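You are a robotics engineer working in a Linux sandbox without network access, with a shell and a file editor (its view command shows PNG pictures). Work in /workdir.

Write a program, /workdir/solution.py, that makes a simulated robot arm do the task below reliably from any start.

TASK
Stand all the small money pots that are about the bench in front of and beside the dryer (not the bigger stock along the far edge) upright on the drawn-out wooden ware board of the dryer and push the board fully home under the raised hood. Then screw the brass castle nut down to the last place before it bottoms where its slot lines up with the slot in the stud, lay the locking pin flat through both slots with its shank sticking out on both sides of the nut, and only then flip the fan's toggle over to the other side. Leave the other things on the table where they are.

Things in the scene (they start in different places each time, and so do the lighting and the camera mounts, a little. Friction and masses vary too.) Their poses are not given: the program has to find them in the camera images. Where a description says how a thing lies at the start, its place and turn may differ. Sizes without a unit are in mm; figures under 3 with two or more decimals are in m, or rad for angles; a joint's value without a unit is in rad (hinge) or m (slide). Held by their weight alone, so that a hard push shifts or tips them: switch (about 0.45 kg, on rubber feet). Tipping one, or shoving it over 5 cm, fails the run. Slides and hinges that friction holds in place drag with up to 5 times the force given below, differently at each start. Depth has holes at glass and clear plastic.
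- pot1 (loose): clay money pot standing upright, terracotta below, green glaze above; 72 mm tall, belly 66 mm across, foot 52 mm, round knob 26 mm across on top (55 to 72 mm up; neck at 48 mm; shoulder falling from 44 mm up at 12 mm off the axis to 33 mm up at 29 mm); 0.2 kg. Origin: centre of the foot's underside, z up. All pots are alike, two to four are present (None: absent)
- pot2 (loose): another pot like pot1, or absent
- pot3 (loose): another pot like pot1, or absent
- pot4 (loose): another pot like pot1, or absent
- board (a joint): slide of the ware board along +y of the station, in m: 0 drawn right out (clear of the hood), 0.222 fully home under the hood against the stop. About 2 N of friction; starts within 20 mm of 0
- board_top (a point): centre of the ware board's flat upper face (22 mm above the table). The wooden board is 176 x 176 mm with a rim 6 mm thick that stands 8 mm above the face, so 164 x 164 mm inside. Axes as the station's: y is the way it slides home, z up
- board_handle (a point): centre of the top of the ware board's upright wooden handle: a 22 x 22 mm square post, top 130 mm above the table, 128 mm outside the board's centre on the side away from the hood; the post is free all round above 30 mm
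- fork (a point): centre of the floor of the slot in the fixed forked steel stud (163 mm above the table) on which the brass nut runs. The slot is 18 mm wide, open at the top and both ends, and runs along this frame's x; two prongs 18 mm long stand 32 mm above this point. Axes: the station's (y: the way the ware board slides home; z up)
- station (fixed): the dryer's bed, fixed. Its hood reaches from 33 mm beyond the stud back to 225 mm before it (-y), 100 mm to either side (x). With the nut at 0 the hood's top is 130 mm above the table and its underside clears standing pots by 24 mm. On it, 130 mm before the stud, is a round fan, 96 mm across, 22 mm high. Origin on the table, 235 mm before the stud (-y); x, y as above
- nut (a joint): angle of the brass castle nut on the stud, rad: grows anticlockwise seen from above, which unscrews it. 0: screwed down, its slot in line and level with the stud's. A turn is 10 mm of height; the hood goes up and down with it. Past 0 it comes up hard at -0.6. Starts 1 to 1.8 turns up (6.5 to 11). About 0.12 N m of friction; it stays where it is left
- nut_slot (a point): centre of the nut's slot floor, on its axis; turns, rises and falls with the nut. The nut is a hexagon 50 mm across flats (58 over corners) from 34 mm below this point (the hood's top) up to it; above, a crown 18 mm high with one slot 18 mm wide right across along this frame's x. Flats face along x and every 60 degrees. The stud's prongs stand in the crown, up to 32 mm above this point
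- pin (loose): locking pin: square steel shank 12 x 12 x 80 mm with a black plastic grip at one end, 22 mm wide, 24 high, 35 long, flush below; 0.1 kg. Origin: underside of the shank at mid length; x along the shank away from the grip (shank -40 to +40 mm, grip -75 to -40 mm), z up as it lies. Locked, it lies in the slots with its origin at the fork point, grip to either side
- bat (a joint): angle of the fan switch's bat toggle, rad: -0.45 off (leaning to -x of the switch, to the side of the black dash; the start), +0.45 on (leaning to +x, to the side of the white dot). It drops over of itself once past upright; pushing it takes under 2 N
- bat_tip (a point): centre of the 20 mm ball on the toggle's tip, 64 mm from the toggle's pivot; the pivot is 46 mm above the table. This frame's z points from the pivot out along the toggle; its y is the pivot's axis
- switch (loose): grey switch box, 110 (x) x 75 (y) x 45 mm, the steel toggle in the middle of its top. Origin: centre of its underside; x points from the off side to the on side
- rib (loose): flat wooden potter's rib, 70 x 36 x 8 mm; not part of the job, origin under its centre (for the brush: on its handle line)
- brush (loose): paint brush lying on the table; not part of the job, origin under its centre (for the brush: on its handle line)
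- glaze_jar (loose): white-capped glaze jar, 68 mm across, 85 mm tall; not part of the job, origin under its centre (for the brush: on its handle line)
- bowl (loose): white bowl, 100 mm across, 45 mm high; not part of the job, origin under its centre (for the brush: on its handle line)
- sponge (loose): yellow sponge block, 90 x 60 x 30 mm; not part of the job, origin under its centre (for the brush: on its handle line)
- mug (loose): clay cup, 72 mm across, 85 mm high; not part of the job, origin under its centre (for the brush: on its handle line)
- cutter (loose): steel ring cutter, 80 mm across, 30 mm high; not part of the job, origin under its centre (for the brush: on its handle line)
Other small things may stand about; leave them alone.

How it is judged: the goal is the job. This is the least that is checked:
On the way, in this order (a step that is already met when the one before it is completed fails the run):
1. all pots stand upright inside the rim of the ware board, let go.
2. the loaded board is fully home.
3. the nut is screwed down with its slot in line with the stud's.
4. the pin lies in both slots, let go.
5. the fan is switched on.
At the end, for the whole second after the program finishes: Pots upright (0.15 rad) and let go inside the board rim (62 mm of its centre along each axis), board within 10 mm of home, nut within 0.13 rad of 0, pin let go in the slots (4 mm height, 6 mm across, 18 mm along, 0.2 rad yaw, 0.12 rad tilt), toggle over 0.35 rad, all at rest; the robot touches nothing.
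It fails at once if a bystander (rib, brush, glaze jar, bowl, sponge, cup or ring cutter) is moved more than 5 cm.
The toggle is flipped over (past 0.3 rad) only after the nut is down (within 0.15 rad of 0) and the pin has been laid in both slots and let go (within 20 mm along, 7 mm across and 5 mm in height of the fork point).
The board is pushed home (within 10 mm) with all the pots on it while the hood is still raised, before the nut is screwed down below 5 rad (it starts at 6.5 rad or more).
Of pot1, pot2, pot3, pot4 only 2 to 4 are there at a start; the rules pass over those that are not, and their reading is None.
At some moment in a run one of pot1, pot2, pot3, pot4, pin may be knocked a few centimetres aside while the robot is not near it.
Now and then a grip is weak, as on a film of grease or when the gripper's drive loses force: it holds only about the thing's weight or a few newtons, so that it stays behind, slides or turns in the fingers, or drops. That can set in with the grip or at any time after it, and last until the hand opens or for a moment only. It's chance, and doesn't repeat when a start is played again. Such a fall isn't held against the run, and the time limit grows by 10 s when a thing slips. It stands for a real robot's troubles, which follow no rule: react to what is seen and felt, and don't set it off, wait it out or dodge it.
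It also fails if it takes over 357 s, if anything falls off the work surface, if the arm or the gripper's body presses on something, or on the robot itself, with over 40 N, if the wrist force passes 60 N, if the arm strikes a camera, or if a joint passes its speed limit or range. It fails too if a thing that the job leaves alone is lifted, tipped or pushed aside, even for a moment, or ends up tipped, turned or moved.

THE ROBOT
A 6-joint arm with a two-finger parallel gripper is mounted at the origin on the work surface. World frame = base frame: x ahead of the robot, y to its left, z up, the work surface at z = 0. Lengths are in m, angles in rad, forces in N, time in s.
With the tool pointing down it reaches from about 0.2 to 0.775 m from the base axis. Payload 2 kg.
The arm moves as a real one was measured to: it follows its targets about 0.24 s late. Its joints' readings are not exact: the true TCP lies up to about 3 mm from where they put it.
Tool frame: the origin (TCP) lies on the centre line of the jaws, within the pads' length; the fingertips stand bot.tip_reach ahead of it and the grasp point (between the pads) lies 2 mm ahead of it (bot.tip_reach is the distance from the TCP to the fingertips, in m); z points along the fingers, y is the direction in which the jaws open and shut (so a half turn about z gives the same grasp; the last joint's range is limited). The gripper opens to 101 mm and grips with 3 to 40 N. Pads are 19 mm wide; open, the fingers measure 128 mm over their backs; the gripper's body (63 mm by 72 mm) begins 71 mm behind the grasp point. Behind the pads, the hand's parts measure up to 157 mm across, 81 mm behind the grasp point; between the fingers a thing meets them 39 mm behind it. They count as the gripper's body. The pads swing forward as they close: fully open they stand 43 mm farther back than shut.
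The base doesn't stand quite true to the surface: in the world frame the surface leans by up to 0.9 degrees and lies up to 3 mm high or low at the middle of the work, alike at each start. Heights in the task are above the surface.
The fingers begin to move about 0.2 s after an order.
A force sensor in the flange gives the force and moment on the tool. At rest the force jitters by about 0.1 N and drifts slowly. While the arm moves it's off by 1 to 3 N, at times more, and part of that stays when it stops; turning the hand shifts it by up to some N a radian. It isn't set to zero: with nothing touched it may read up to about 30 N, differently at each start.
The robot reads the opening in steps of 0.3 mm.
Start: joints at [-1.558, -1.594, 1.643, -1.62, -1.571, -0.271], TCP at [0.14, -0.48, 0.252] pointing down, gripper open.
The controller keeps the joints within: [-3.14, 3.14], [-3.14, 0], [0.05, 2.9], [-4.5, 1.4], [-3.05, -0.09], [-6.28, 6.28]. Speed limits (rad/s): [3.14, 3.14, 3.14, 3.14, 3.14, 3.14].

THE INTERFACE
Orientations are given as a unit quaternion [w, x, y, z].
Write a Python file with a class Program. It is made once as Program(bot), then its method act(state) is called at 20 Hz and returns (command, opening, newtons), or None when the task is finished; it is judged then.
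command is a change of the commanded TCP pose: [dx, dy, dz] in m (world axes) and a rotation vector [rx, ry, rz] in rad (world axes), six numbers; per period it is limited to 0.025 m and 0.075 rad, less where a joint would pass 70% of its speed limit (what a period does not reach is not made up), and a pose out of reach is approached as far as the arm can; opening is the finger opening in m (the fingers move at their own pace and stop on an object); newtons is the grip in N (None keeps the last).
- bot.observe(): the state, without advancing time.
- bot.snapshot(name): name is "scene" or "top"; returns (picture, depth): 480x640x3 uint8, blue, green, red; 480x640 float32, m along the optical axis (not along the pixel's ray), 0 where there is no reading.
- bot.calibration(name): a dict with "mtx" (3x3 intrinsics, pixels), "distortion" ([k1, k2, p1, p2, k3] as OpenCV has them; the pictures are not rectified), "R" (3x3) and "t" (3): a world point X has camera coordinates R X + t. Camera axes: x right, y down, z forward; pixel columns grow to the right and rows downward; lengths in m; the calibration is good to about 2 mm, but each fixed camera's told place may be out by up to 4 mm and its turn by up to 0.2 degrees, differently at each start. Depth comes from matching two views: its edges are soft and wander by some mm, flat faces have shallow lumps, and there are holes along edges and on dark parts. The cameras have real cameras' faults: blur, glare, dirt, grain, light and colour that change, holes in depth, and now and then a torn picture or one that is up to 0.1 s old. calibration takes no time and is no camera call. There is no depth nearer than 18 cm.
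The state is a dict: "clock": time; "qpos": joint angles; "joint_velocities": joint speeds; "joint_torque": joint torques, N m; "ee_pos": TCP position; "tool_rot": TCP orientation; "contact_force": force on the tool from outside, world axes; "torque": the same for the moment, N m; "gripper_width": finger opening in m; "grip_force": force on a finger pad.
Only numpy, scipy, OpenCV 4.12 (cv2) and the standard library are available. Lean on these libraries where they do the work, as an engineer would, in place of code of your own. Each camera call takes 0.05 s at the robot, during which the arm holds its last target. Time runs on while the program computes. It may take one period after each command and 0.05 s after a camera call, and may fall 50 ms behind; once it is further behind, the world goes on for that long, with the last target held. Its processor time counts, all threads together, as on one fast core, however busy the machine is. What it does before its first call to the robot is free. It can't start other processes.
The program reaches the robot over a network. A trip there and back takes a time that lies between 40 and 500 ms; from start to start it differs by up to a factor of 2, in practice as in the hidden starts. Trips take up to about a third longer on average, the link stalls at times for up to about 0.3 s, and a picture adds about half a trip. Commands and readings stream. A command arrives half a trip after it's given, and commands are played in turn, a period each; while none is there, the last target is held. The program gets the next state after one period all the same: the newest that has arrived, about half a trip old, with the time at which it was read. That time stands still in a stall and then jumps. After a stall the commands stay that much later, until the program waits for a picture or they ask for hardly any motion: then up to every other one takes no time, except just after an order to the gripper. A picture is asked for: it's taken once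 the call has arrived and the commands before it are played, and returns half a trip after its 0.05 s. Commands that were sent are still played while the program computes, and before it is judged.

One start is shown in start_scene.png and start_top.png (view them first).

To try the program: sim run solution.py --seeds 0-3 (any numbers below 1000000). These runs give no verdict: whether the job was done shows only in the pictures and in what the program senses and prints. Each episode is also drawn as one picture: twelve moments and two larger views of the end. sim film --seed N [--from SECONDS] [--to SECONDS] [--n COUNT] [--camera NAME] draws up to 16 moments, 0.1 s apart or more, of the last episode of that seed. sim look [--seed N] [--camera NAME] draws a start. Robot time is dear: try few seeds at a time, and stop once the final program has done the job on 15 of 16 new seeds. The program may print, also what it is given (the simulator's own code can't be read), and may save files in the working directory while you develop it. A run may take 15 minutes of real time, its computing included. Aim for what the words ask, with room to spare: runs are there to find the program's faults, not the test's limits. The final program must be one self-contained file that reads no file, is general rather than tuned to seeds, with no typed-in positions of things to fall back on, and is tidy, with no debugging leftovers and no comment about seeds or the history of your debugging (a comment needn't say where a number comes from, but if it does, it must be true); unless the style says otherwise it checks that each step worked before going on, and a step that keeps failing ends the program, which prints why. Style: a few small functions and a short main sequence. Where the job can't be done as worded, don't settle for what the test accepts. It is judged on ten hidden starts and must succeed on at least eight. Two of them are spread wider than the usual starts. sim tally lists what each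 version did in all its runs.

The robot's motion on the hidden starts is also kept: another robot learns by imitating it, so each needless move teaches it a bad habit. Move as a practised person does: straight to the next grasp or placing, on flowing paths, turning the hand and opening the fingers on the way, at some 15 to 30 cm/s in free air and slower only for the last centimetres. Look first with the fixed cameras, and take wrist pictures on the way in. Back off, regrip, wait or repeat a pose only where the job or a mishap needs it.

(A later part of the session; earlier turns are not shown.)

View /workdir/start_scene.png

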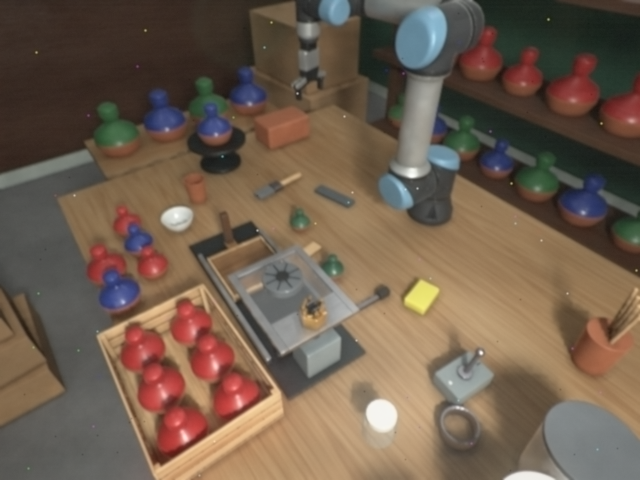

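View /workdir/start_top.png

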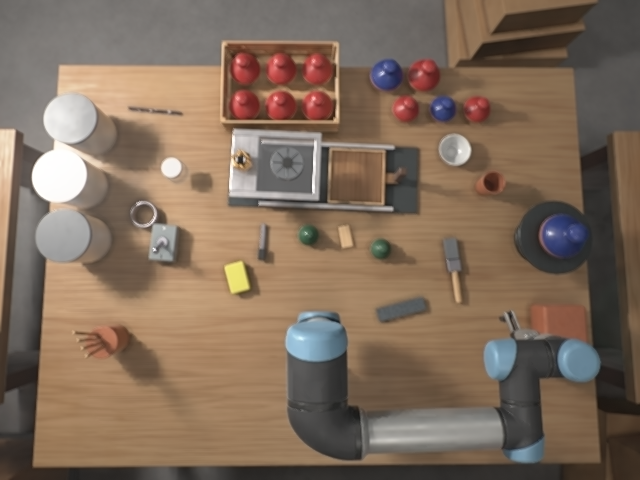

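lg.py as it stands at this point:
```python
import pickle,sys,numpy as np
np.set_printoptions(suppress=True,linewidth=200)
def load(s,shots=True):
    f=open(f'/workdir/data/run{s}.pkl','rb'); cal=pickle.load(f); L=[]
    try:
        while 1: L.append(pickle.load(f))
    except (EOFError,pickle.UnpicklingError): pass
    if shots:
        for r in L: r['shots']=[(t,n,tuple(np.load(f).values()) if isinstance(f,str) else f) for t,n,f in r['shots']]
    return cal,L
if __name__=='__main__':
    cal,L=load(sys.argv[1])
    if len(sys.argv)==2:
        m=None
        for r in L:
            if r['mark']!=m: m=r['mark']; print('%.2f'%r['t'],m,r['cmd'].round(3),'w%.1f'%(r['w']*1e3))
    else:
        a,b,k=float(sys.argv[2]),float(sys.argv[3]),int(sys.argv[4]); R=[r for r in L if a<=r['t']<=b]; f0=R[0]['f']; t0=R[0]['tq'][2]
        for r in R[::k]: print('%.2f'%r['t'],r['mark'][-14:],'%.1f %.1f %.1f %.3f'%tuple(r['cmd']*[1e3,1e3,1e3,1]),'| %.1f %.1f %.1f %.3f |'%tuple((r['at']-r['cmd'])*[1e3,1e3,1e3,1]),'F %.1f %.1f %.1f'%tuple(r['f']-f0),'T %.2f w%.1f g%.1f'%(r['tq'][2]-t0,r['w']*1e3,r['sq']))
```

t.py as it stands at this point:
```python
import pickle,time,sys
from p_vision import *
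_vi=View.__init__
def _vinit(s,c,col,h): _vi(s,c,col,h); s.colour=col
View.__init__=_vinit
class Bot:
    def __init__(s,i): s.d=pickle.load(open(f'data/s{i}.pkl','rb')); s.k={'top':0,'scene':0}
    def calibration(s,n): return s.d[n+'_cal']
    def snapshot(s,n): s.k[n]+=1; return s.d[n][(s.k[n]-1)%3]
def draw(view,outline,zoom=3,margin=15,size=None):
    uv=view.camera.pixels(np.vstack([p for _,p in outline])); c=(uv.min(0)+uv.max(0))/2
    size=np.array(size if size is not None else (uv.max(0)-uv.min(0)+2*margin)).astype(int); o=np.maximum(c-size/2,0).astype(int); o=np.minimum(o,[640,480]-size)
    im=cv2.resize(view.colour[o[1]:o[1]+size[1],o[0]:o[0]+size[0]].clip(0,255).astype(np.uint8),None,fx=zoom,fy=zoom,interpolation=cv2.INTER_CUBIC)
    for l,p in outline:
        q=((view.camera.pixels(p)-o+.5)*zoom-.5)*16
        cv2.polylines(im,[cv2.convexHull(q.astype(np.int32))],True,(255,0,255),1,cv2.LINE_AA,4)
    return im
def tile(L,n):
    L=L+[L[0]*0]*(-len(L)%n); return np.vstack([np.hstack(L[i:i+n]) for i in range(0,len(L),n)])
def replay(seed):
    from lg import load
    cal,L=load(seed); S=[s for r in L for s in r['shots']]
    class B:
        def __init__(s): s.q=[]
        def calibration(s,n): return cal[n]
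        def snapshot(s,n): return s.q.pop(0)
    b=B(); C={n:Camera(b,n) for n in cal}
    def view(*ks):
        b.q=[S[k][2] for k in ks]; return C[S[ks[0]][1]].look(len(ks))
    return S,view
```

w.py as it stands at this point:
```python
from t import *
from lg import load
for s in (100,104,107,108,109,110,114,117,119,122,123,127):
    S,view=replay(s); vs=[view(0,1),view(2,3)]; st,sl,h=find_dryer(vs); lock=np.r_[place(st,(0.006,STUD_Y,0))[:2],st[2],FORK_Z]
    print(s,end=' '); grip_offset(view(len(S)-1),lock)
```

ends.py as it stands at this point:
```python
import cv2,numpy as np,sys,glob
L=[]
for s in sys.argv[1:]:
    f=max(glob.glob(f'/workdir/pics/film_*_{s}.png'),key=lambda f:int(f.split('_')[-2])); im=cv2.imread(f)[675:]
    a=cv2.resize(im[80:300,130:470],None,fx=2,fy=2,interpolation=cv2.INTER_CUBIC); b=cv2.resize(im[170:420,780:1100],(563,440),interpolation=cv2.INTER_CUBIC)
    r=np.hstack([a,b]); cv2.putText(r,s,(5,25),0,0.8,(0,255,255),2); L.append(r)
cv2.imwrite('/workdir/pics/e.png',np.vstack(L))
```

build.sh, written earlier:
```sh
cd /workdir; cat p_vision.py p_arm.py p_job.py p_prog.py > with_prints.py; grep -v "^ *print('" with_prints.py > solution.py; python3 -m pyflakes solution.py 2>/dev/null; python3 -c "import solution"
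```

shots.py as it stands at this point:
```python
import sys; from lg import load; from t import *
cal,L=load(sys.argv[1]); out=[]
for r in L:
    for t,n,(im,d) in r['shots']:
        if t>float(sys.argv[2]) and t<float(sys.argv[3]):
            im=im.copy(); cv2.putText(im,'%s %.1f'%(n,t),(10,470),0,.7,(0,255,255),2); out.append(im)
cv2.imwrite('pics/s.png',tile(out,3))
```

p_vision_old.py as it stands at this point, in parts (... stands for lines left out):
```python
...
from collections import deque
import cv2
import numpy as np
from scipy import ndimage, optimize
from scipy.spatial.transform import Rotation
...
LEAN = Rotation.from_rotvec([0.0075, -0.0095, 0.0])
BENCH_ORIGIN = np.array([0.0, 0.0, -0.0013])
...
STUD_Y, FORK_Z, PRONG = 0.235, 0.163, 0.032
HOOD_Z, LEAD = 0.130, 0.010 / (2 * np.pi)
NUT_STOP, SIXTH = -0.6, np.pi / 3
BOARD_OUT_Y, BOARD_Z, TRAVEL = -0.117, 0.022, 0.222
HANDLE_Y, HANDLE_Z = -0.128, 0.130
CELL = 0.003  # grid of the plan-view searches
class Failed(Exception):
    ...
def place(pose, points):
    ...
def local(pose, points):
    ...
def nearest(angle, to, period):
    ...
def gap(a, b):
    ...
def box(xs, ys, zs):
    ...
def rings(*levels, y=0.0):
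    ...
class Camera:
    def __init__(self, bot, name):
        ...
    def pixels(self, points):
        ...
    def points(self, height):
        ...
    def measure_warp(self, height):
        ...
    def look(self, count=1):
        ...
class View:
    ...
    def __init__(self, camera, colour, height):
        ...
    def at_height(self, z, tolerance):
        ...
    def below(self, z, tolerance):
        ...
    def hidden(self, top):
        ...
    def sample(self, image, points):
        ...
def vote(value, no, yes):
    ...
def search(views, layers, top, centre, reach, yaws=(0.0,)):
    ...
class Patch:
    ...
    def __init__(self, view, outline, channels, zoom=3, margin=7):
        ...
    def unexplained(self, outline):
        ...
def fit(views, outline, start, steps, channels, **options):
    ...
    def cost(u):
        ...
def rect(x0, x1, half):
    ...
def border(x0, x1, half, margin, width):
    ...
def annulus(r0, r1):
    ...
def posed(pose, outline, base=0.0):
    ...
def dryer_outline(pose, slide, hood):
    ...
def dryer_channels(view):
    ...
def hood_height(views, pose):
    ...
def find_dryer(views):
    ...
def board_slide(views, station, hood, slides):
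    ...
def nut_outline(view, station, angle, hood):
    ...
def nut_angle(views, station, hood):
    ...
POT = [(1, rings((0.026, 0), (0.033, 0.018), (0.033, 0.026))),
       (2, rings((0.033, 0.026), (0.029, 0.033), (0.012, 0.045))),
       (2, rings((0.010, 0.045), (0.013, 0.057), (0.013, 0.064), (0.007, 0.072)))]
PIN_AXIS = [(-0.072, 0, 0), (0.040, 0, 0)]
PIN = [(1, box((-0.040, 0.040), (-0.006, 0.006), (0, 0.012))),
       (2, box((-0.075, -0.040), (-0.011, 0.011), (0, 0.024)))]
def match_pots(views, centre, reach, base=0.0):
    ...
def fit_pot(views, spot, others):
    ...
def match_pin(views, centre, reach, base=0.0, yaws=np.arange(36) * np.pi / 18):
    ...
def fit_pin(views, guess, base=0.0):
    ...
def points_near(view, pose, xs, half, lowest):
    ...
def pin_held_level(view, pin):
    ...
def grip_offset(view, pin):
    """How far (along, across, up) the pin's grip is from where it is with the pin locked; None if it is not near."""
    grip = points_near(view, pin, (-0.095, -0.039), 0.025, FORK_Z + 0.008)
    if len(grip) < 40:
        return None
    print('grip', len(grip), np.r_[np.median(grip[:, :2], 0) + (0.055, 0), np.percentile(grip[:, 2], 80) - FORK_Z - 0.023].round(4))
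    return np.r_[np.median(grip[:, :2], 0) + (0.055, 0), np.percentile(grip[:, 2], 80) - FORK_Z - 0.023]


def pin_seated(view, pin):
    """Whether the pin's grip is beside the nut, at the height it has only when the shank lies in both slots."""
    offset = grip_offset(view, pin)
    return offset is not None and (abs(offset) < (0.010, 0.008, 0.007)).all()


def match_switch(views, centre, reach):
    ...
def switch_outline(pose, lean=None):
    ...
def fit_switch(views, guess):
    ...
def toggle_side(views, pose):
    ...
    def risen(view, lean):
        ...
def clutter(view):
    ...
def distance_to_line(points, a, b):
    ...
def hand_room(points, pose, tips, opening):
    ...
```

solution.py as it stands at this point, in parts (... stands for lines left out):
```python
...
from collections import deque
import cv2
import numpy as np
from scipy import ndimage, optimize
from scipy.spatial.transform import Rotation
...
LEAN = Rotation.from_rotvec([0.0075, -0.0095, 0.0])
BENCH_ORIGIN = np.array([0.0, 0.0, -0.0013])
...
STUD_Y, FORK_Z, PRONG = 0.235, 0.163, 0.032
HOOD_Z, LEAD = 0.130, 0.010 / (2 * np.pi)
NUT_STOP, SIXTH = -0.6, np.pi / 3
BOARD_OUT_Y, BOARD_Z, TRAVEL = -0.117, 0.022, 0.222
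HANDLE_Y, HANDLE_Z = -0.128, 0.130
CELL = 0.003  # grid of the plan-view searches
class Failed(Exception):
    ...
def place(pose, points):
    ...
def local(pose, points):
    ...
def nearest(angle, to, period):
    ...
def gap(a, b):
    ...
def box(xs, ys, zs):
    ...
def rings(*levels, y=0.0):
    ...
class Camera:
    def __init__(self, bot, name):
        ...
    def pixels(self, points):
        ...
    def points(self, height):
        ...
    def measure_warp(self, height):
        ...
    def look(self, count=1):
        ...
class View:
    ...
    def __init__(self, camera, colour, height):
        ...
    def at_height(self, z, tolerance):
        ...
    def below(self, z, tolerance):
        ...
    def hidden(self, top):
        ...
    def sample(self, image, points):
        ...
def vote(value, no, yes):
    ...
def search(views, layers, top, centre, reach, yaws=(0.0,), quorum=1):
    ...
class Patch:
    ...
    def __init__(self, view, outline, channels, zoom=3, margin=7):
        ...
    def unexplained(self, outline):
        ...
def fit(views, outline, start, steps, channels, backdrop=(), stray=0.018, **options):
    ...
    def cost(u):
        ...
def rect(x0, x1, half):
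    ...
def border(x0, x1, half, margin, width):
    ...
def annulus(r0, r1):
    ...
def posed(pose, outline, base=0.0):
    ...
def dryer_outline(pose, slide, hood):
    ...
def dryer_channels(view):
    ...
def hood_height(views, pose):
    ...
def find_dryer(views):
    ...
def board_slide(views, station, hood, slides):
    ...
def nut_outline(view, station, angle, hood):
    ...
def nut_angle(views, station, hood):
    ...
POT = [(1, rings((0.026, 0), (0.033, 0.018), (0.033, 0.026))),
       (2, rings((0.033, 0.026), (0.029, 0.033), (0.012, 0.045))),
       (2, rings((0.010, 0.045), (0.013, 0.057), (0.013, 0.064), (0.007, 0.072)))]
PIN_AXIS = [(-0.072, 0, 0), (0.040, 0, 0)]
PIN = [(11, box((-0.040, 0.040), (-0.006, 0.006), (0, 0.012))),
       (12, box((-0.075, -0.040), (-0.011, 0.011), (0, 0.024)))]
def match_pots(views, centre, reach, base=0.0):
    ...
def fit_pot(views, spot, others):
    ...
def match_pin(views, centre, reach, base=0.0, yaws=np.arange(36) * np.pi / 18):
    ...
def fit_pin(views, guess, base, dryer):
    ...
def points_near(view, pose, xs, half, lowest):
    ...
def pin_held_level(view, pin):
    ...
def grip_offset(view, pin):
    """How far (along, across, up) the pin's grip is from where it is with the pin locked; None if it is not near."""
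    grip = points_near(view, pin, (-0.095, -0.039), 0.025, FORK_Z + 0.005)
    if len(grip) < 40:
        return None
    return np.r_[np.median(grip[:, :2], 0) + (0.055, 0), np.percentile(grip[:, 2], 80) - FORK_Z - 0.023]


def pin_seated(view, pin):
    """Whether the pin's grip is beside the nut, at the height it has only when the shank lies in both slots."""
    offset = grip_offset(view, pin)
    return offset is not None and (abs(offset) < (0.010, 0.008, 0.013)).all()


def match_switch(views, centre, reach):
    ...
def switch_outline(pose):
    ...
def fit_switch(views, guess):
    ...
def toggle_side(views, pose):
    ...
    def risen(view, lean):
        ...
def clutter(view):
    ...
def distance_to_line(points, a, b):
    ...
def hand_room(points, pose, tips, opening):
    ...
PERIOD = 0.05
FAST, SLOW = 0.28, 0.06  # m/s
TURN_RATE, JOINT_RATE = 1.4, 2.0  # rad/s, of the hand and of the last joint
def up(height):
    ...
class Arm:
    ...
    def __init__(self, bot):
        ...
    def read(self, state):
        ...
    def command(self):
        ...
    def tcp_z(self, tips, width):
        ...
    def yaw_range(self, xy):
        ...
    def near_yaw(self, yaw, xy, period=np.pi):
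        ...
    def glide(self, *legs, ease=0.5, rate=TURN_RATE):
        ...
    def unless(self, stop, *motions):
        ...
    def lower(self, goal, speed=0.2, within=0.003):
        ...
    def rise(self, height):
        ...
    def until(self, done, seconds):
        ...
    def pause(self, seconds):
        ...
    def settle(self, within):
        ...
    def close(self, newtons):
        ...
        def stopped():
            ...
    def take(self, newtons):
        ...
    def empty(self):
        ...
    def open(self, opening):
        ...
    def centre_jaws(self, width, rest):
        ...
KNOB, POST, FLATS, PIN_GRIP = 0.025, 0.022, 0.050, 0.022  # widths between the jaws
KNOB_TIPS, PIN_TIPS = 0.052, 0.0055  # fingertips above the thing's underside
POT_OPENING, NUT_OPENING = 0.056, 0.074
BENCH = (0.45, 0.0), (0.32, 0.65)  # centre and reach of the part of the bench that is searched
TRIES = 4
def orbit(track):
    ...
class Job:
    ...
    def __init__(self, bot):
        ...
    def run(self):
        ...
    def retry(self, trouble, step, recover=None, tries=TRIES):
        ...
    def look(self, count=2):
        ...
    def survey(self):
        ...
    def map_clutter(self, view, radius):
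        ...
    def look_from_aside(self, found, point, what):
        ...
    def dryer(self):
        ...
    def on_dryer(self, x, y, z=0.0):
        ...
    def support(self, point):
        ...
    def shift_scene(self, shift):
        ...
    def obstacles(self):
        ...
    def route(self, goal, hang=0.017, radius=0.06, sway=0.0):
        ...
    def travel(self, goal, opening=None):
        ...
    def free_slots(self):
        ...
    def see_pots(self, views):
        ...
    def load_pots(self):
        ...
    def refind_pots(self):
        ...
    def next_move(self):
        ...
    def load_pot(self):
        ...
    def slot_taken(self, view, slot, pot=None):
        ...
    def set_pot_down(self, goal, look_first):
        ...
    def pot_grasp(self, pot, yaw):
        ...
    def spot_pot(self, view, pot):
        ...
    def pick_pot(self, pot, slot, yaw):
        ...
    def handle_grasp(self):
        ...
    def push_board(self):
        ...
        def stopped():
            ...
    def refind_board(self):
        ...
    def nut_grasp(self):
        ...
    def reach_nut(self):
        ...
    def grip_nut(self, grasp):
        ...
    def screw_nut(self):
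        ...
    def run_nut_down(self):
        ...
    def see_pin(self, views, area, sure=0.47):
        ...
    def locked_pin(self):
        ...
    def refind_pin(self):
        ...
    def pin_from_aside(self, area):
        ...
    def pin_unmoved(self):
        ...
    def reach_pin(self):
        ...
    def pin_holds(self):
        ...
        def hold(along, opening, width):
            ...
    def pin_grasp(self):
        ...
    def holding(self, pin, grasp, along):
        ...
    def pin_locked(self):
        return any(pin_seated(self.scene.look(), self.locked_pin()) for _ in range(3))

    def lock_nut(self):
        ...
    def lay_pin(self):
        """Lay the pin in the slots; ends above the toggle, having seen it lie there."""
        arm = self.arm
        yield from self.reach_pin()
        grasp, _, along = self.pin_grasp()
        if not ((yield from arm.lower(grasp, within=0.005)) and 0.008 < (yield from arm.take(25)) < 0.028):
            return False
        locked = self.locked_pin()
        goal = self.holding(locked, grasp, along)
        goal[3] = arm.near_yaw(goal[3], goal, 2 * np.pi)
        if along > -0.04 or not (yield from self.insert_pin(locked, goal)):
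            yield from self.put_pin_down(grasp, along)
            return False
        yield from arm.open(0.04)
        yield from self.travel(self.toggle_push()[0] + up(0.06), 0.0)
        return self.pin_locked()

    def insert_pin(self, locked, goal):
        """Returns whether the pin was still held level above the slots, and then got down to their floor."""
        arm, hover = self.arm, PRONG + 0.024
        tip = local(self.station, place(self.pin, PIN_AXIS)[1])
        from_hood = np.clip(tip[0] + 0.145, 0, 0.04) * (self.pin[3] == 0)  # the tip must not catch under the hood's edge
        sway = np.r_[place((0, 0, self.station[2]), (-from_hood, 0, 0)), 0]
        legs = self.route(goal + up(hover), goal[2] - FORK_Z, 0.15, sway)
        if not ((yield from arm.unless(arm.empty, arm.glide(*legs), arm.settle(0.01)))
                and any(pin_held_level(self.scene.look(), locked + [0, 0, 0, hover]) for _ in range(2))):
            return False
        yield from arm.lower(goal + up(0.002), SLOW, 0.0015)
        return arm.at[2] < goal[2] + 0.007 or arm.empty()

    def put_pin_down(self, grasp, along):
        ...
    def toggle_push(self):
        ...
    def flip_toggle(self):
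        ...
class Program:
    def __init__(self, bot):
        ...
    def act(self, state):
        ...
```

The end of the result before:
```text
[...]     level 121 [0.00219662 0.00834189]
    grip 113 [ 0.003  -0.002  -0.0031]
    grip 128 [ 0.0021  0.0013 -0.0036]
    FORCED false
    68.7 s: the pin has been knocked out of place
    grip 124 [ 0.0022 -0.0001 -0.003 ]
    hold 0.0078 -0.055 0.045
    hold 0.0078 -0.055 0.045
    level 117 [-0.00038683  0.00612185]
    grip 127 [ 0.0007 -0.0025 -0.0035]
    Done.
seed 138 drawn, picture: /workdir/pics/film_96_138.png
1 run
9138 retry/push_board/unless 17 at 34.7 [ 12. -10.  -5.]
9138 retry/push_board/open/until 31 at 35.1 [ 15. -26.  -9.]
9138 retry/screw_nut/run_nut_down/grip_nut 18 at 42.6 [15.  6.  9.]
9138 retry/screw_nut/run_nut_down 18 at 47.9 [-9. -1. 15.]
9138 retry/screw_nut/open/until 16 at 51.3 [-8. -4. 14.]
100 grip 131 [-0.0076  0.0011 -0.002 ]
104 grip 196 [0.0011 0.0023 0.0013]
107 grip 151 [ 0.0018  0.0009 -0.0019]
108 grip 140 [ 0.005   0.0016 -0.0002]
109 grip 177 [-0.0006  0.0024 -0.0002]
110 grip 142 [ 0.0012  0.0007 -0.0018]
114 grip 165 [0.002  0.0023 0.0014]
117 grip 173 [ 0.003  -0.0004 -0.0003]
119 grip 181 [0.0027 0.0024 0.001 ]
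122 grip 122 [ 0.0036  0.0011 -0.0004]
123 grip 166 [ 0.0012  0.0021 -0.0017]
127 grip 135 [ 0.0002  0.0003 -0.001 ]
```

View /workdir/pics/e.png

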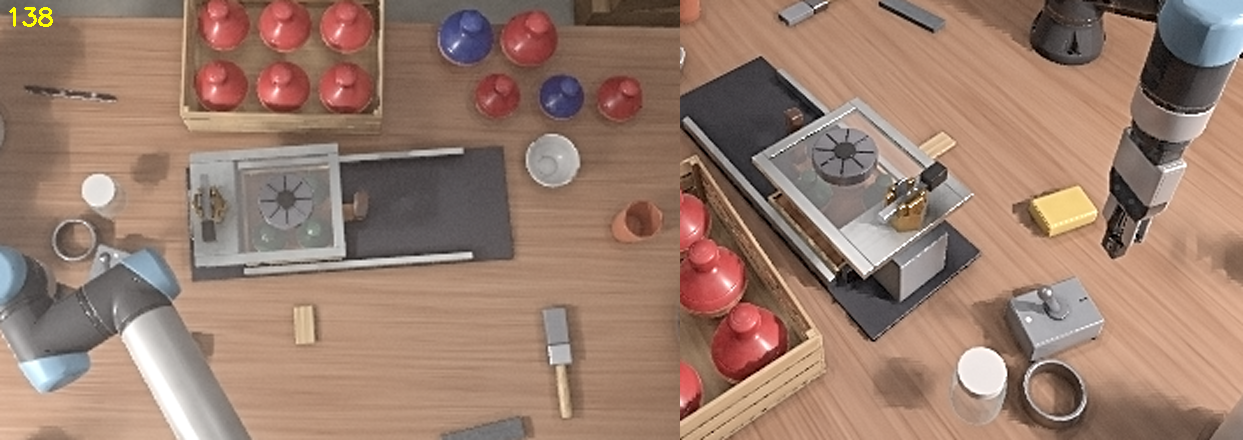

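```bash
cd /workdir && python3 lg.py 138 63.5 70 4; cat > w.py <<'E'
from t import *
S,view=replay(138)
vs=[view(0,1),view(2,3)]; st,sl,h=find_dryer(vs); D=dryer_outline(st,.222,.13)
v=view(15,16); m=match_pin([v],(0.418,0.22),0.05)[0]; p=fit_pin([v],m[1],0,D); print(m,p)
lock=np.r_[place(st,(0.006,STUD_Y,0))[:2],st[2]]
T=view(26,27); 
L=[draw(v,posed(p,PIN),7,size=(60,60)),draw(v,[(1,rings((.0001,0))+[*p[:2],0]-place((0,0,p[2]),(.02,0,0)))],7,size=(60,60)),draw(T,[(1,rings((.0001,.17))+[*lock[:2],0]-[.02,0,0])],7,size=(60,60))]
cv2.imwrite('pics/s.png',tile(L,3))
E
python3 w.py
```

View /workdir/pics/s.png

```text
63.54 n/lower/unless 373.8 236.4 21.3 -3.531 | 0.6 0.2 33.1 -0.000 | F 0.0 0.0 0.0 T 0.00 w45.1 g0.0
63.75 n/lower/unless 373.8 236.4 20.7 -3.531 | 0.2 0.0 13.5 -0.000 | F -1.2 1.5 0.3 T 0.01 w45.1 g0.0
63.95 ke/close/until 373.8 236.4 20.7 -3.531 | 0.1 0.0 3.8 -0.000 | F -0.5 0.6 0.5 T 0.01 w45.1 g0.0
64.14 ke/close/until 373.8 236.4 20.7 -3.531 | -0.0 -0.0 0.8 -0.000 | F -1.5 0.6 1.2 T 0.01 w45.1 g0.0
64.34 ke/close/until 373.8 236.4 20.7 -3.531 | 0.0 0.0 0.1 -0.000 | F -1.4 0.5 0.6 T 0.01 w38.8 g0.0
64.41 ke/close/until 373.8 236.4 20.7 -3.531 | 0.0 0.0 0.1 0.000 | F -1.1 0.4 0.8 T 0.02 w30.4 g0.1
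64.75 ert_pin/unless 373.8 236.4 22.2 -3.531 | 0.2 0.1 -1.2 0.000 | F -3.4 0.6 7.9 T 0.02 w25.0 g20.6
64.95 ert_pin/unless 373.8 236.4 50.2 -3.531 | 0.3 0.1 -29.2 0.000 | F -3.0 0.5 6.9 T 0.01 w25.0 g20.5
65.15 ert_pin/unless 373.7 236.4 104.7 -3.531 | -0.1 -0.1 -79.6 -0.000 | F -1.2 0.7 -0.9 T 0.01 w25.0 g21.2
65.34 ert_pin/unless 375.7 236.3 159.9 -3.525 | -1.6 0.2 -109.1 -0.006 | F -1.5 0.5 -1.4 T 0.01 w25.0 g21.2
65.53 ert_pin/unless 397.3 235.6 207.9 -3.469 | -22.2 1.2 -113.8 -0.062 | F -0.7 1.0 -1.8 T 0.01 w25.0 g21.2
65.75 ert_pin/unless 437.9 234.2 240.0 -3.362 | -58.1 2.5 -86.4 -0.156 | F -2.5 0.7 -0.7 T 0.01 w25.0 g21.2
65.93 ert_pin/unless 491.2 232.4 245.7 -3.223 | -93.5 3.7 -48.0 -0.247 | F -1.9 2.9 -1.7 T 0.00 w25.0 g21.2
66.13 ert_pin/unless 540.6 230.7 243.5 -3.094 | -106.7 4.2 -12.3 -0.280 | F -2.1 -1.1 -0.4 T 0.01 w25.0 g21.2
66.34 ert_pin/unless 556.0 230.2 239.9 -3.054 | -70.9 3.0 3.7 -0.186 | F -2.0 1.4 0.4 T 0.00 w25.0 g21.2
66.54 ert_pin/unless 556.2 230.2 239.7 -3.053 | -26.2 1.2 3.7 -0.069 | F -0.3 -0.4 -1.0 T 0.01 w25.0 g21.2
66.99 n/lower/unless 556.2 230.2 239.4 -3.053 | -0.8 0.0 0.3 -0.002 | F -0.5 0.8 -0.5 T -0.01 w25.0 g21.2
67.20 n/lower/unless 556.2 230.2 233.4 -3.053 | -0.2 -0.0 6.2 -0.000 | F -0.1 0.9 -0.2 T -0.01 w25.0 g21.2
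67.39 n/lower/unless 556.2 230.2 221.7 -3.053 | -0.0 0.0 16.6 -0.000 | F -0.0 0.6 0.2 T -0.01 w25.0 g21.2
67.58 n/lower/unless 556.2 230.2 209.7 -3.053 | -0.0 0.0 22.8 -0.000 | F -0.8 1.1 0.5 T -0.00 w25.0 g21.2
67.79 n/lower/unless 556.2 230.2 197.7 -3.053 | 0.0 0.0 24.1 -0.000 | F -0.4 0.8 -0.2 T 0.00 w25.0 g21.2
68.00 n/lower/unless 556.2 230.2 187.9 -3.053 | 0.2 0.1 22.1 0.000 | F -0.1 -0.4 0.8 T -0.09 w24.7 g21.2
68.18 n/lower/unless 556.2 230.2 185.7 -3.053 | 0.1 -0.1 13.2 -0.000 | F -0.6 0.2 2.6 T -0.02 w24.7 g21.9
68.40 n/lower/unless 556.2 230.2 185.7 -3.053 | -0.0 0.2 3.8 0.000 | F -0.2 1.8 0.5 T -0.07 w24.4 g19.7
68.60 pin/open/until 556.2 230.2 185.7 -3.053 | -0.1 0.2 0.8 0.000 | F -0.4 2.2 0.7 T -0.09 w24.4 g19.7
68.80 pin/open/until 556.2 230.2 185.7 -3.053 | -0.0 0.2 0.2 0.000 | F -0.7 2.2 0.9 T -0.08 w24.4 g19.7
68.98 lay_pin/travel 556.2 230.2 187.2 -3.053 | -0.0 0.0 -1.5 -0.000 | F -0.4 0.8 0.6 T -0.02 w36.6 g0.0
69.18 lay_pin/travel 555.4 231.5 213.7 -3.055 | 0.8 -1.2 -28.0 0.002 | F 0.1 0.8 0.3 T -0.01 w40.1 g0.0
69.40 lay_pin/travel 540.8 255.0 240.0 -3.093 | 15.2 -24.8 -48.8 0.040 | F -0.9 0.7 -0.1 T -0.02 w40.1 g0.0
69.59 lay_pin/travel 513.0 299.9 232.4 -3.165 | 40.9 -65.4 -17.9 0.104 | F 0.9 -0.3 0.7 T 0.01 w40.1 g0.0
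69.78 lay_pin/travel 485.3 344.7 213.7 -3.237 | 54.9 -87.2 19.2 0.139 | F 1.3 0.6 1.7 T -0.00 w33.8 g0.0
69.99 lay_pin/travel 457.7 389.4 194.3 -3.308 | 57.1 -90.2 35.1 0.145 | F -0.2 0.6 1.6 T 0.01 w7.5 g0.0
(np.float32(0.71040475), array([0.415     , 0.22      , 5.93411946])) [0.41339872 0.21938338 5.89667747 0.        ]
```

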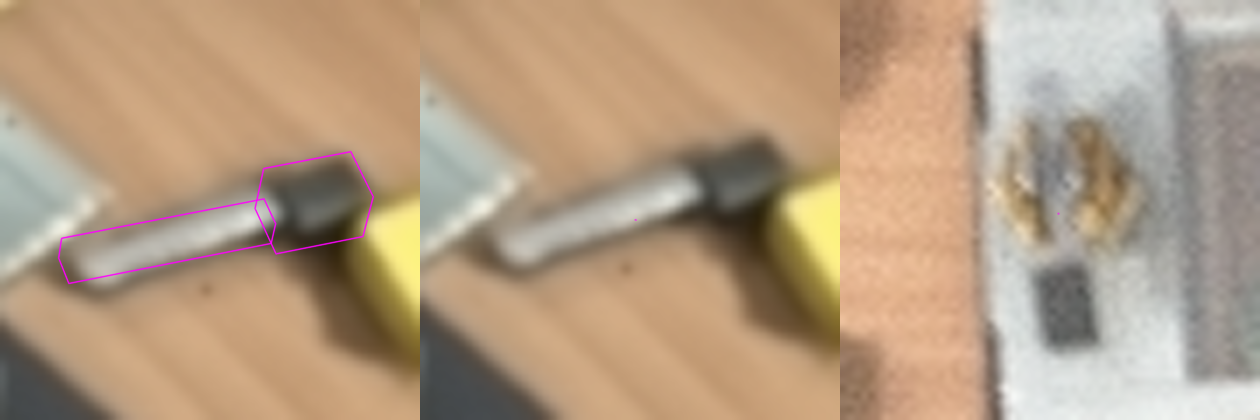

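```bash
cd /workdir && python3 - <<'E'
s=open('p_vision.py').read()
def rep(a,b):
    global s
    assert a in s,a
    s=s.replace(a,b)
rep("(-0.095, -0.039), 0.025, FORK_Z + 0.005)","(-0.095, -0.039), 0.025, FORK_Z + 0.008)")
rep("(0.010, 0.008, 0.013)","(0.010, 0.008, 0.007)")
rep("only when the shank lies in both slots.","only when the pin lies flat in both slots.")
open('p_vision.py','w').write(s)
s=open('p_job.py').read()
rep("for _ in range(3))\n\n    def lock_nut","for _ in range(2))\n\n    def lock_nut")
rep('''        yield from arm.open(0.04)
        yield from self.travel(self.toggle_push()[0] + up(0.06), 0.0)
        return self.pin_locked()
''','''        on_side = arm.width > PIN_GRIP + 0.001  # the grip is higher than it is wide
        yield from arm.open(0.04)
        yield from self.travel(self.toggle_push()[0] + up(0.06), 0.0)
        seated = self.pin_locked()
        if on_side and not seated:
            raise Failed("the pin has fallen on its side and cannot be rolled back")
        return seated
''')
open('p_job.py','w').write(s)
E
bash build.sh; md5sum solution.py; sed -n '/# ---- pin/,/# ---- toggle/p' solution.py; sim run solution.py --seeds 142-145 | grep -v drawn; sim tally | tail -1; python3 ends.py 142 143 144 145
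```

View /workdir/pics/e.png

```text
c5326e76a1f622463f1faec0d7378927  solution.py
    # ---- pin

    def see_pin(self, views, area, sure=0.47):
        """Find the pin in this area of the bench or, once the hood is down, on the hood."""
        places = [(0.0, *area)] + [(HOOD_Z, self.on_dryer(0, 0.17), 0.11)] * (self.hood == HOOD_Z)
        found = [(score, pose, base) for base, centre, reach in places for score, pose in match_pin(views, centre, reach, base)
                 if score > sure and self.support(pose) == base]
        if found:
            _, pose, base = max(found, key=lambda match: match[0])
            self.pin, self.pin_view = fit_pin(views, pose, base, self.dryer()), views[-1]
        return bool(found)

    def locked_pin(self):
        """The pin's pose in the slots: grip towards the robot, a little past the middle as the grip's end is the heavier."""
        return np.r_[self.on_dryer(0.006, STUD_Y)[:2], self.station[2], FORK_Z]

    def refind_pin(self):
        yield from self.arm.open(0.044)
        yield from self.arm.rise(max(0.22 - self.arm.pose[2], 0.04))
        view, locked, area = self.scene.look(2), self.locked_pin(), (self.pin, 0.2)
        offset = grip_offset(view, locked)
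        if offset is not None:
            self.pin = np.r_[place(locked, offset)[:2], locked[2:]]
        elif not self.see_pin([view], area, 0.6):
            yield from self.pin_from_aside(area)

    def pin_from_aside(self, area):
        point = self.pin[:2] + (0.05, -0.27)
        views = yield from self.look_from_aside(lambda views: self.see_pin(views, area), point, "the pin")
        self.map_clutter(views[0], 0.13)

    def pin_unmoved(self):
        """Whether the pin looks to the scene camera as it did when it was found."""
        pin, sightings = self.pin, []
        for view in (self.pin_view, self.scene.look()):
            score, pose = match_pin([view], pin, 0.015, pin[3], pin[2] + np.array([-0.15, 0, 0.15]))[0]
            sightings.append((score, place(fit_pin([view], pose, pin[3], self.dryer()), PIN_AXIS)))
        (before, was), (score, now) = sightings
        return score > before - 0.3 and np.linalg.norm(now - was, axis=1).max() < 0.007

    def reach_pin(self):
        """Go above the pin, following it if it has been knocked aside."""
        grasp, opening, _ = self.pin_grasp()
        yield from self.travel(grasp + up(0.11), opening)
        if self.pin[3] == FORK_Z or self.pin_unmoved():
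            return
        area = self.pin, 0.13
        if not self.see_pin([self.scene.look(2)], area, 0.6) or self.pin_holds()[0][0] < 0.010:
            yield from self.pin_from_aside(area)
        grasp, opening, _ = self.pin_grasp()
        yield from self.travel(grasp + up(0.06), opening)

    def pin_holds(self):
        """The roomiest (room, place along the pin, opening) for holding it by the grip, and by the shank."""
        points = self.obstacles()
        points = points[distance_to_line(points, self.pin, self.pin) < 0.16]

        def hold(along, opening, width):
            pose = (*place(self.pin, (along, 0, 0))[:2], self.pin[2])
            return min(hand_room(points, pose, self.pin[3] + PIN_TIPS, opening), (opening - width) / 2, 0.011), along, opening

        grip = [hold(along, opening, PIN_GRIP) for along in (-0.055, -0.050, -0.046) for opening in (0.045, 0.039, 0.033)]
        shank = [hold(along, opening, 0.012) for along in np.arange(-0.02, 0.031, 0.01) for opening in (0.034, 0.026)]
        return [max(holds, key=lambda hold: hold[0]) for holds in (grip, shank)]

    def pin_grasp(self):
        """(grasp, opening, place along the pin): on its grip, or on the shank if the grip is hemmed in."""
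        grip, shank = self.pin_holds()
        room, along, opening = grip if grip[0] > min(0.004, shank[0]) else shank
        xy = place(self.pin, (along, 0, 0))[:2]
        z = self.arm.tcp_z(self.pin[3] + PIN_TIPS, PIN_GRIP)
        if room < -0.002:
            raise Failed("there is no room for the fingers beside the pin")
        yaw, turn = self.arm.near_yaw(self.pin[2], xy), nearest(self.station[2] - self.pin[2], 0, 2 * np.pi)
        yaw += np.pi * (yaw + turn < self.arm.yaw_range(self.locked_pin())[0] + 0.1)  # the wrist must reach the slots too
        return np.r_[xy, z, yaw], opening, along

    def holding(self, pin, grasp, along):
        """The hand's pose that brings the pin, taken from self.pin with this grasp, to the given pose."""
        return np.r_[place(pin, (along, 0, 0))[:2], grasp[2] + pin[3] - self.pin[3], grasp[3] + pin[2] - self.pin[2]]

    def pin_locked(self):
        return any(pin_seated(self.scene.look(), self.locked_pin()) for _ in range(2))

    def lock_nut(self):
        yield from self.retry("the pin does not lie in the slots", self.lay_pin, self.refind_pin, tries=TRIES + 1)

    def lay_pin(self):
        """Lay the pin in the slots; ends above the toggle, having seen it lie there."""
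        arm = self.arm
        yield from self.reach_pin()
        grasp, _, along = self.pin_grasp()
        if not ((yield from arm.lower(grasp, within=0.005)) and 0.008 < (yield from arm.take(25)) < 0.028):
            return False
        locked = self.locked_pin()
        goal = self.holding(locked, grasp, along)
        goal[3] = arm.near_yaw(goal[3], goal, 2 * np.pi)
        if along > -0.04 or not (yield from self.insert_pin(locked, goal)):
            yield from self.put_pin_down(grasp, along)
            return False
        on_side = arm.width > PIN_GRIP + 0.001  # the grip is higher than it is wide
        yield from arm.open(0.04)
        yield from self.travel(self.toggle_push()[0] + up(0.06), 0.0)
        seated = self.pin_locked()
        if on_side and not seated:
            raise Failed("the pin has fallen on its side and cannot be rolled back")
        return seated

    def insert_pin(self, locked, goal):
        """Returns whether the pin was still held level above the slots, and then got down to their floor."""
        arm, hover = self.arm, PRONG + 0.024
        tip = local(self.station, place(self.pin, PIN_AXIS)[1])
        from_hood = np.clip(tip[0] + 0.145, 0, 0.04) * (self.pin[3] == 0)  # the tip must not catch under the hood's edge
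        sway = np.r_[place((0, 0, self.station[2]), (-from_hood, 0, 0)), 0]
        legs = self.route(goal + up(hover), goal[2] - FORK_Z, 0.15, sway)
        if not ((yield from arm.unless(arm.empty, arm.glide(*legs), arm.settle(0.01)))
                and any(pin_held_level(self.scene.look(), locked + [0, 0, 0, hover]) for _ in range(2))):
            return False
        yield from arm.lower(goal + up(0.002), SLOW, 0.0015)
        return arm.at[2] < goal[2] + 0.007 or arm.empty()

    def put_pin_down(self, grasp, along):
        """Lay a badly held pin on a clear spot. In case it hangs, swing down about its tip, dragging it so that it cannot jam."""
        arm = self.arm
        if arm.empty():
            return
        points, length, drag = self.obstacles(), 0.040 - along, 0.04
        heading = self.pin[2] + arm.pose[3] - grasp[3]
        spots = [np.r_[self.pin_start[:2] + (x, y), heading, 0.004] for x, y, _ in box(*[np.linspace(-0.09, 0.09, 7)] * 2, (0,))]
        room = lambda spot: distance_to_line(points, *place(spot, np.add(PIN_AXIS, [(0, 0, 0), (drag, 0, 0)]))).min()
        spot = max(spots, key=lambda spot: min(room(spot), 0.06) - 0.05 * gap(spot, self.pin_start))
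        arc = [self.holding(spot, grasp, along + (length + drag) * (1 - np.cos(a))) + up(length * np.sin(a) - 0.012 * (1 - np.cos(a)))
               for a in np.linspace(1.5, 0, 8)]
        yield from arm.glide(*self.route(arc[0] + up(0.025), grasp[2] - self.pin[3] + length, 0.12))
        arm.newtons = 6
        yield from arm.unless(lambda: arm.bump > 12, arm.glide(*[(pose, 0.08) for pose in arc]), arm.settle(0.003))
        self.pin = spot

    # ---- toggle
seed 142: ran (72.37 s, 2.23 s of it while the program computed)
  peaks (forces smoothed over 0.04 s; joint_speed as a share of its limit): {'wrist_N': 20.23, 'joint_speed': 0.54}
  printed:
    6.6 s: a pot did not get to the board
    Done.
seed 143: ran (57.38 s, 2.33 s of it while the program computed)
  peaks (forces smoothed over 0.04 s; joint_speed as a share of its limit): {'wrist_N': 22.8, 'joint_speed': 0.44}
  printed:
    Done.
seed 144: ran (74.48 s, 2.44 s of it while the program computed)
  peaks (forces smoothed over 0.04 s; joint_speed as a share of its limit): {'wrist_N': 23.7, 'joint_speed': 0.45}
  printed:
    Done.
seed 145: ran (79.71 s, 2.0 s of it while the program computed)
  peaks (forces smoothed over 0.04 s; joint_speed as a share of its limit): {'wrist_N': 21.78, 'joint_speed': 0.44}
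  printed:
    Done.
4 run
version 35, solution.py as it stands: 4 runs, on seeds 142-145; peak wrist force 24 N, highest fall 7 mm, largest shift of a thing to be left alone 0 mm
```

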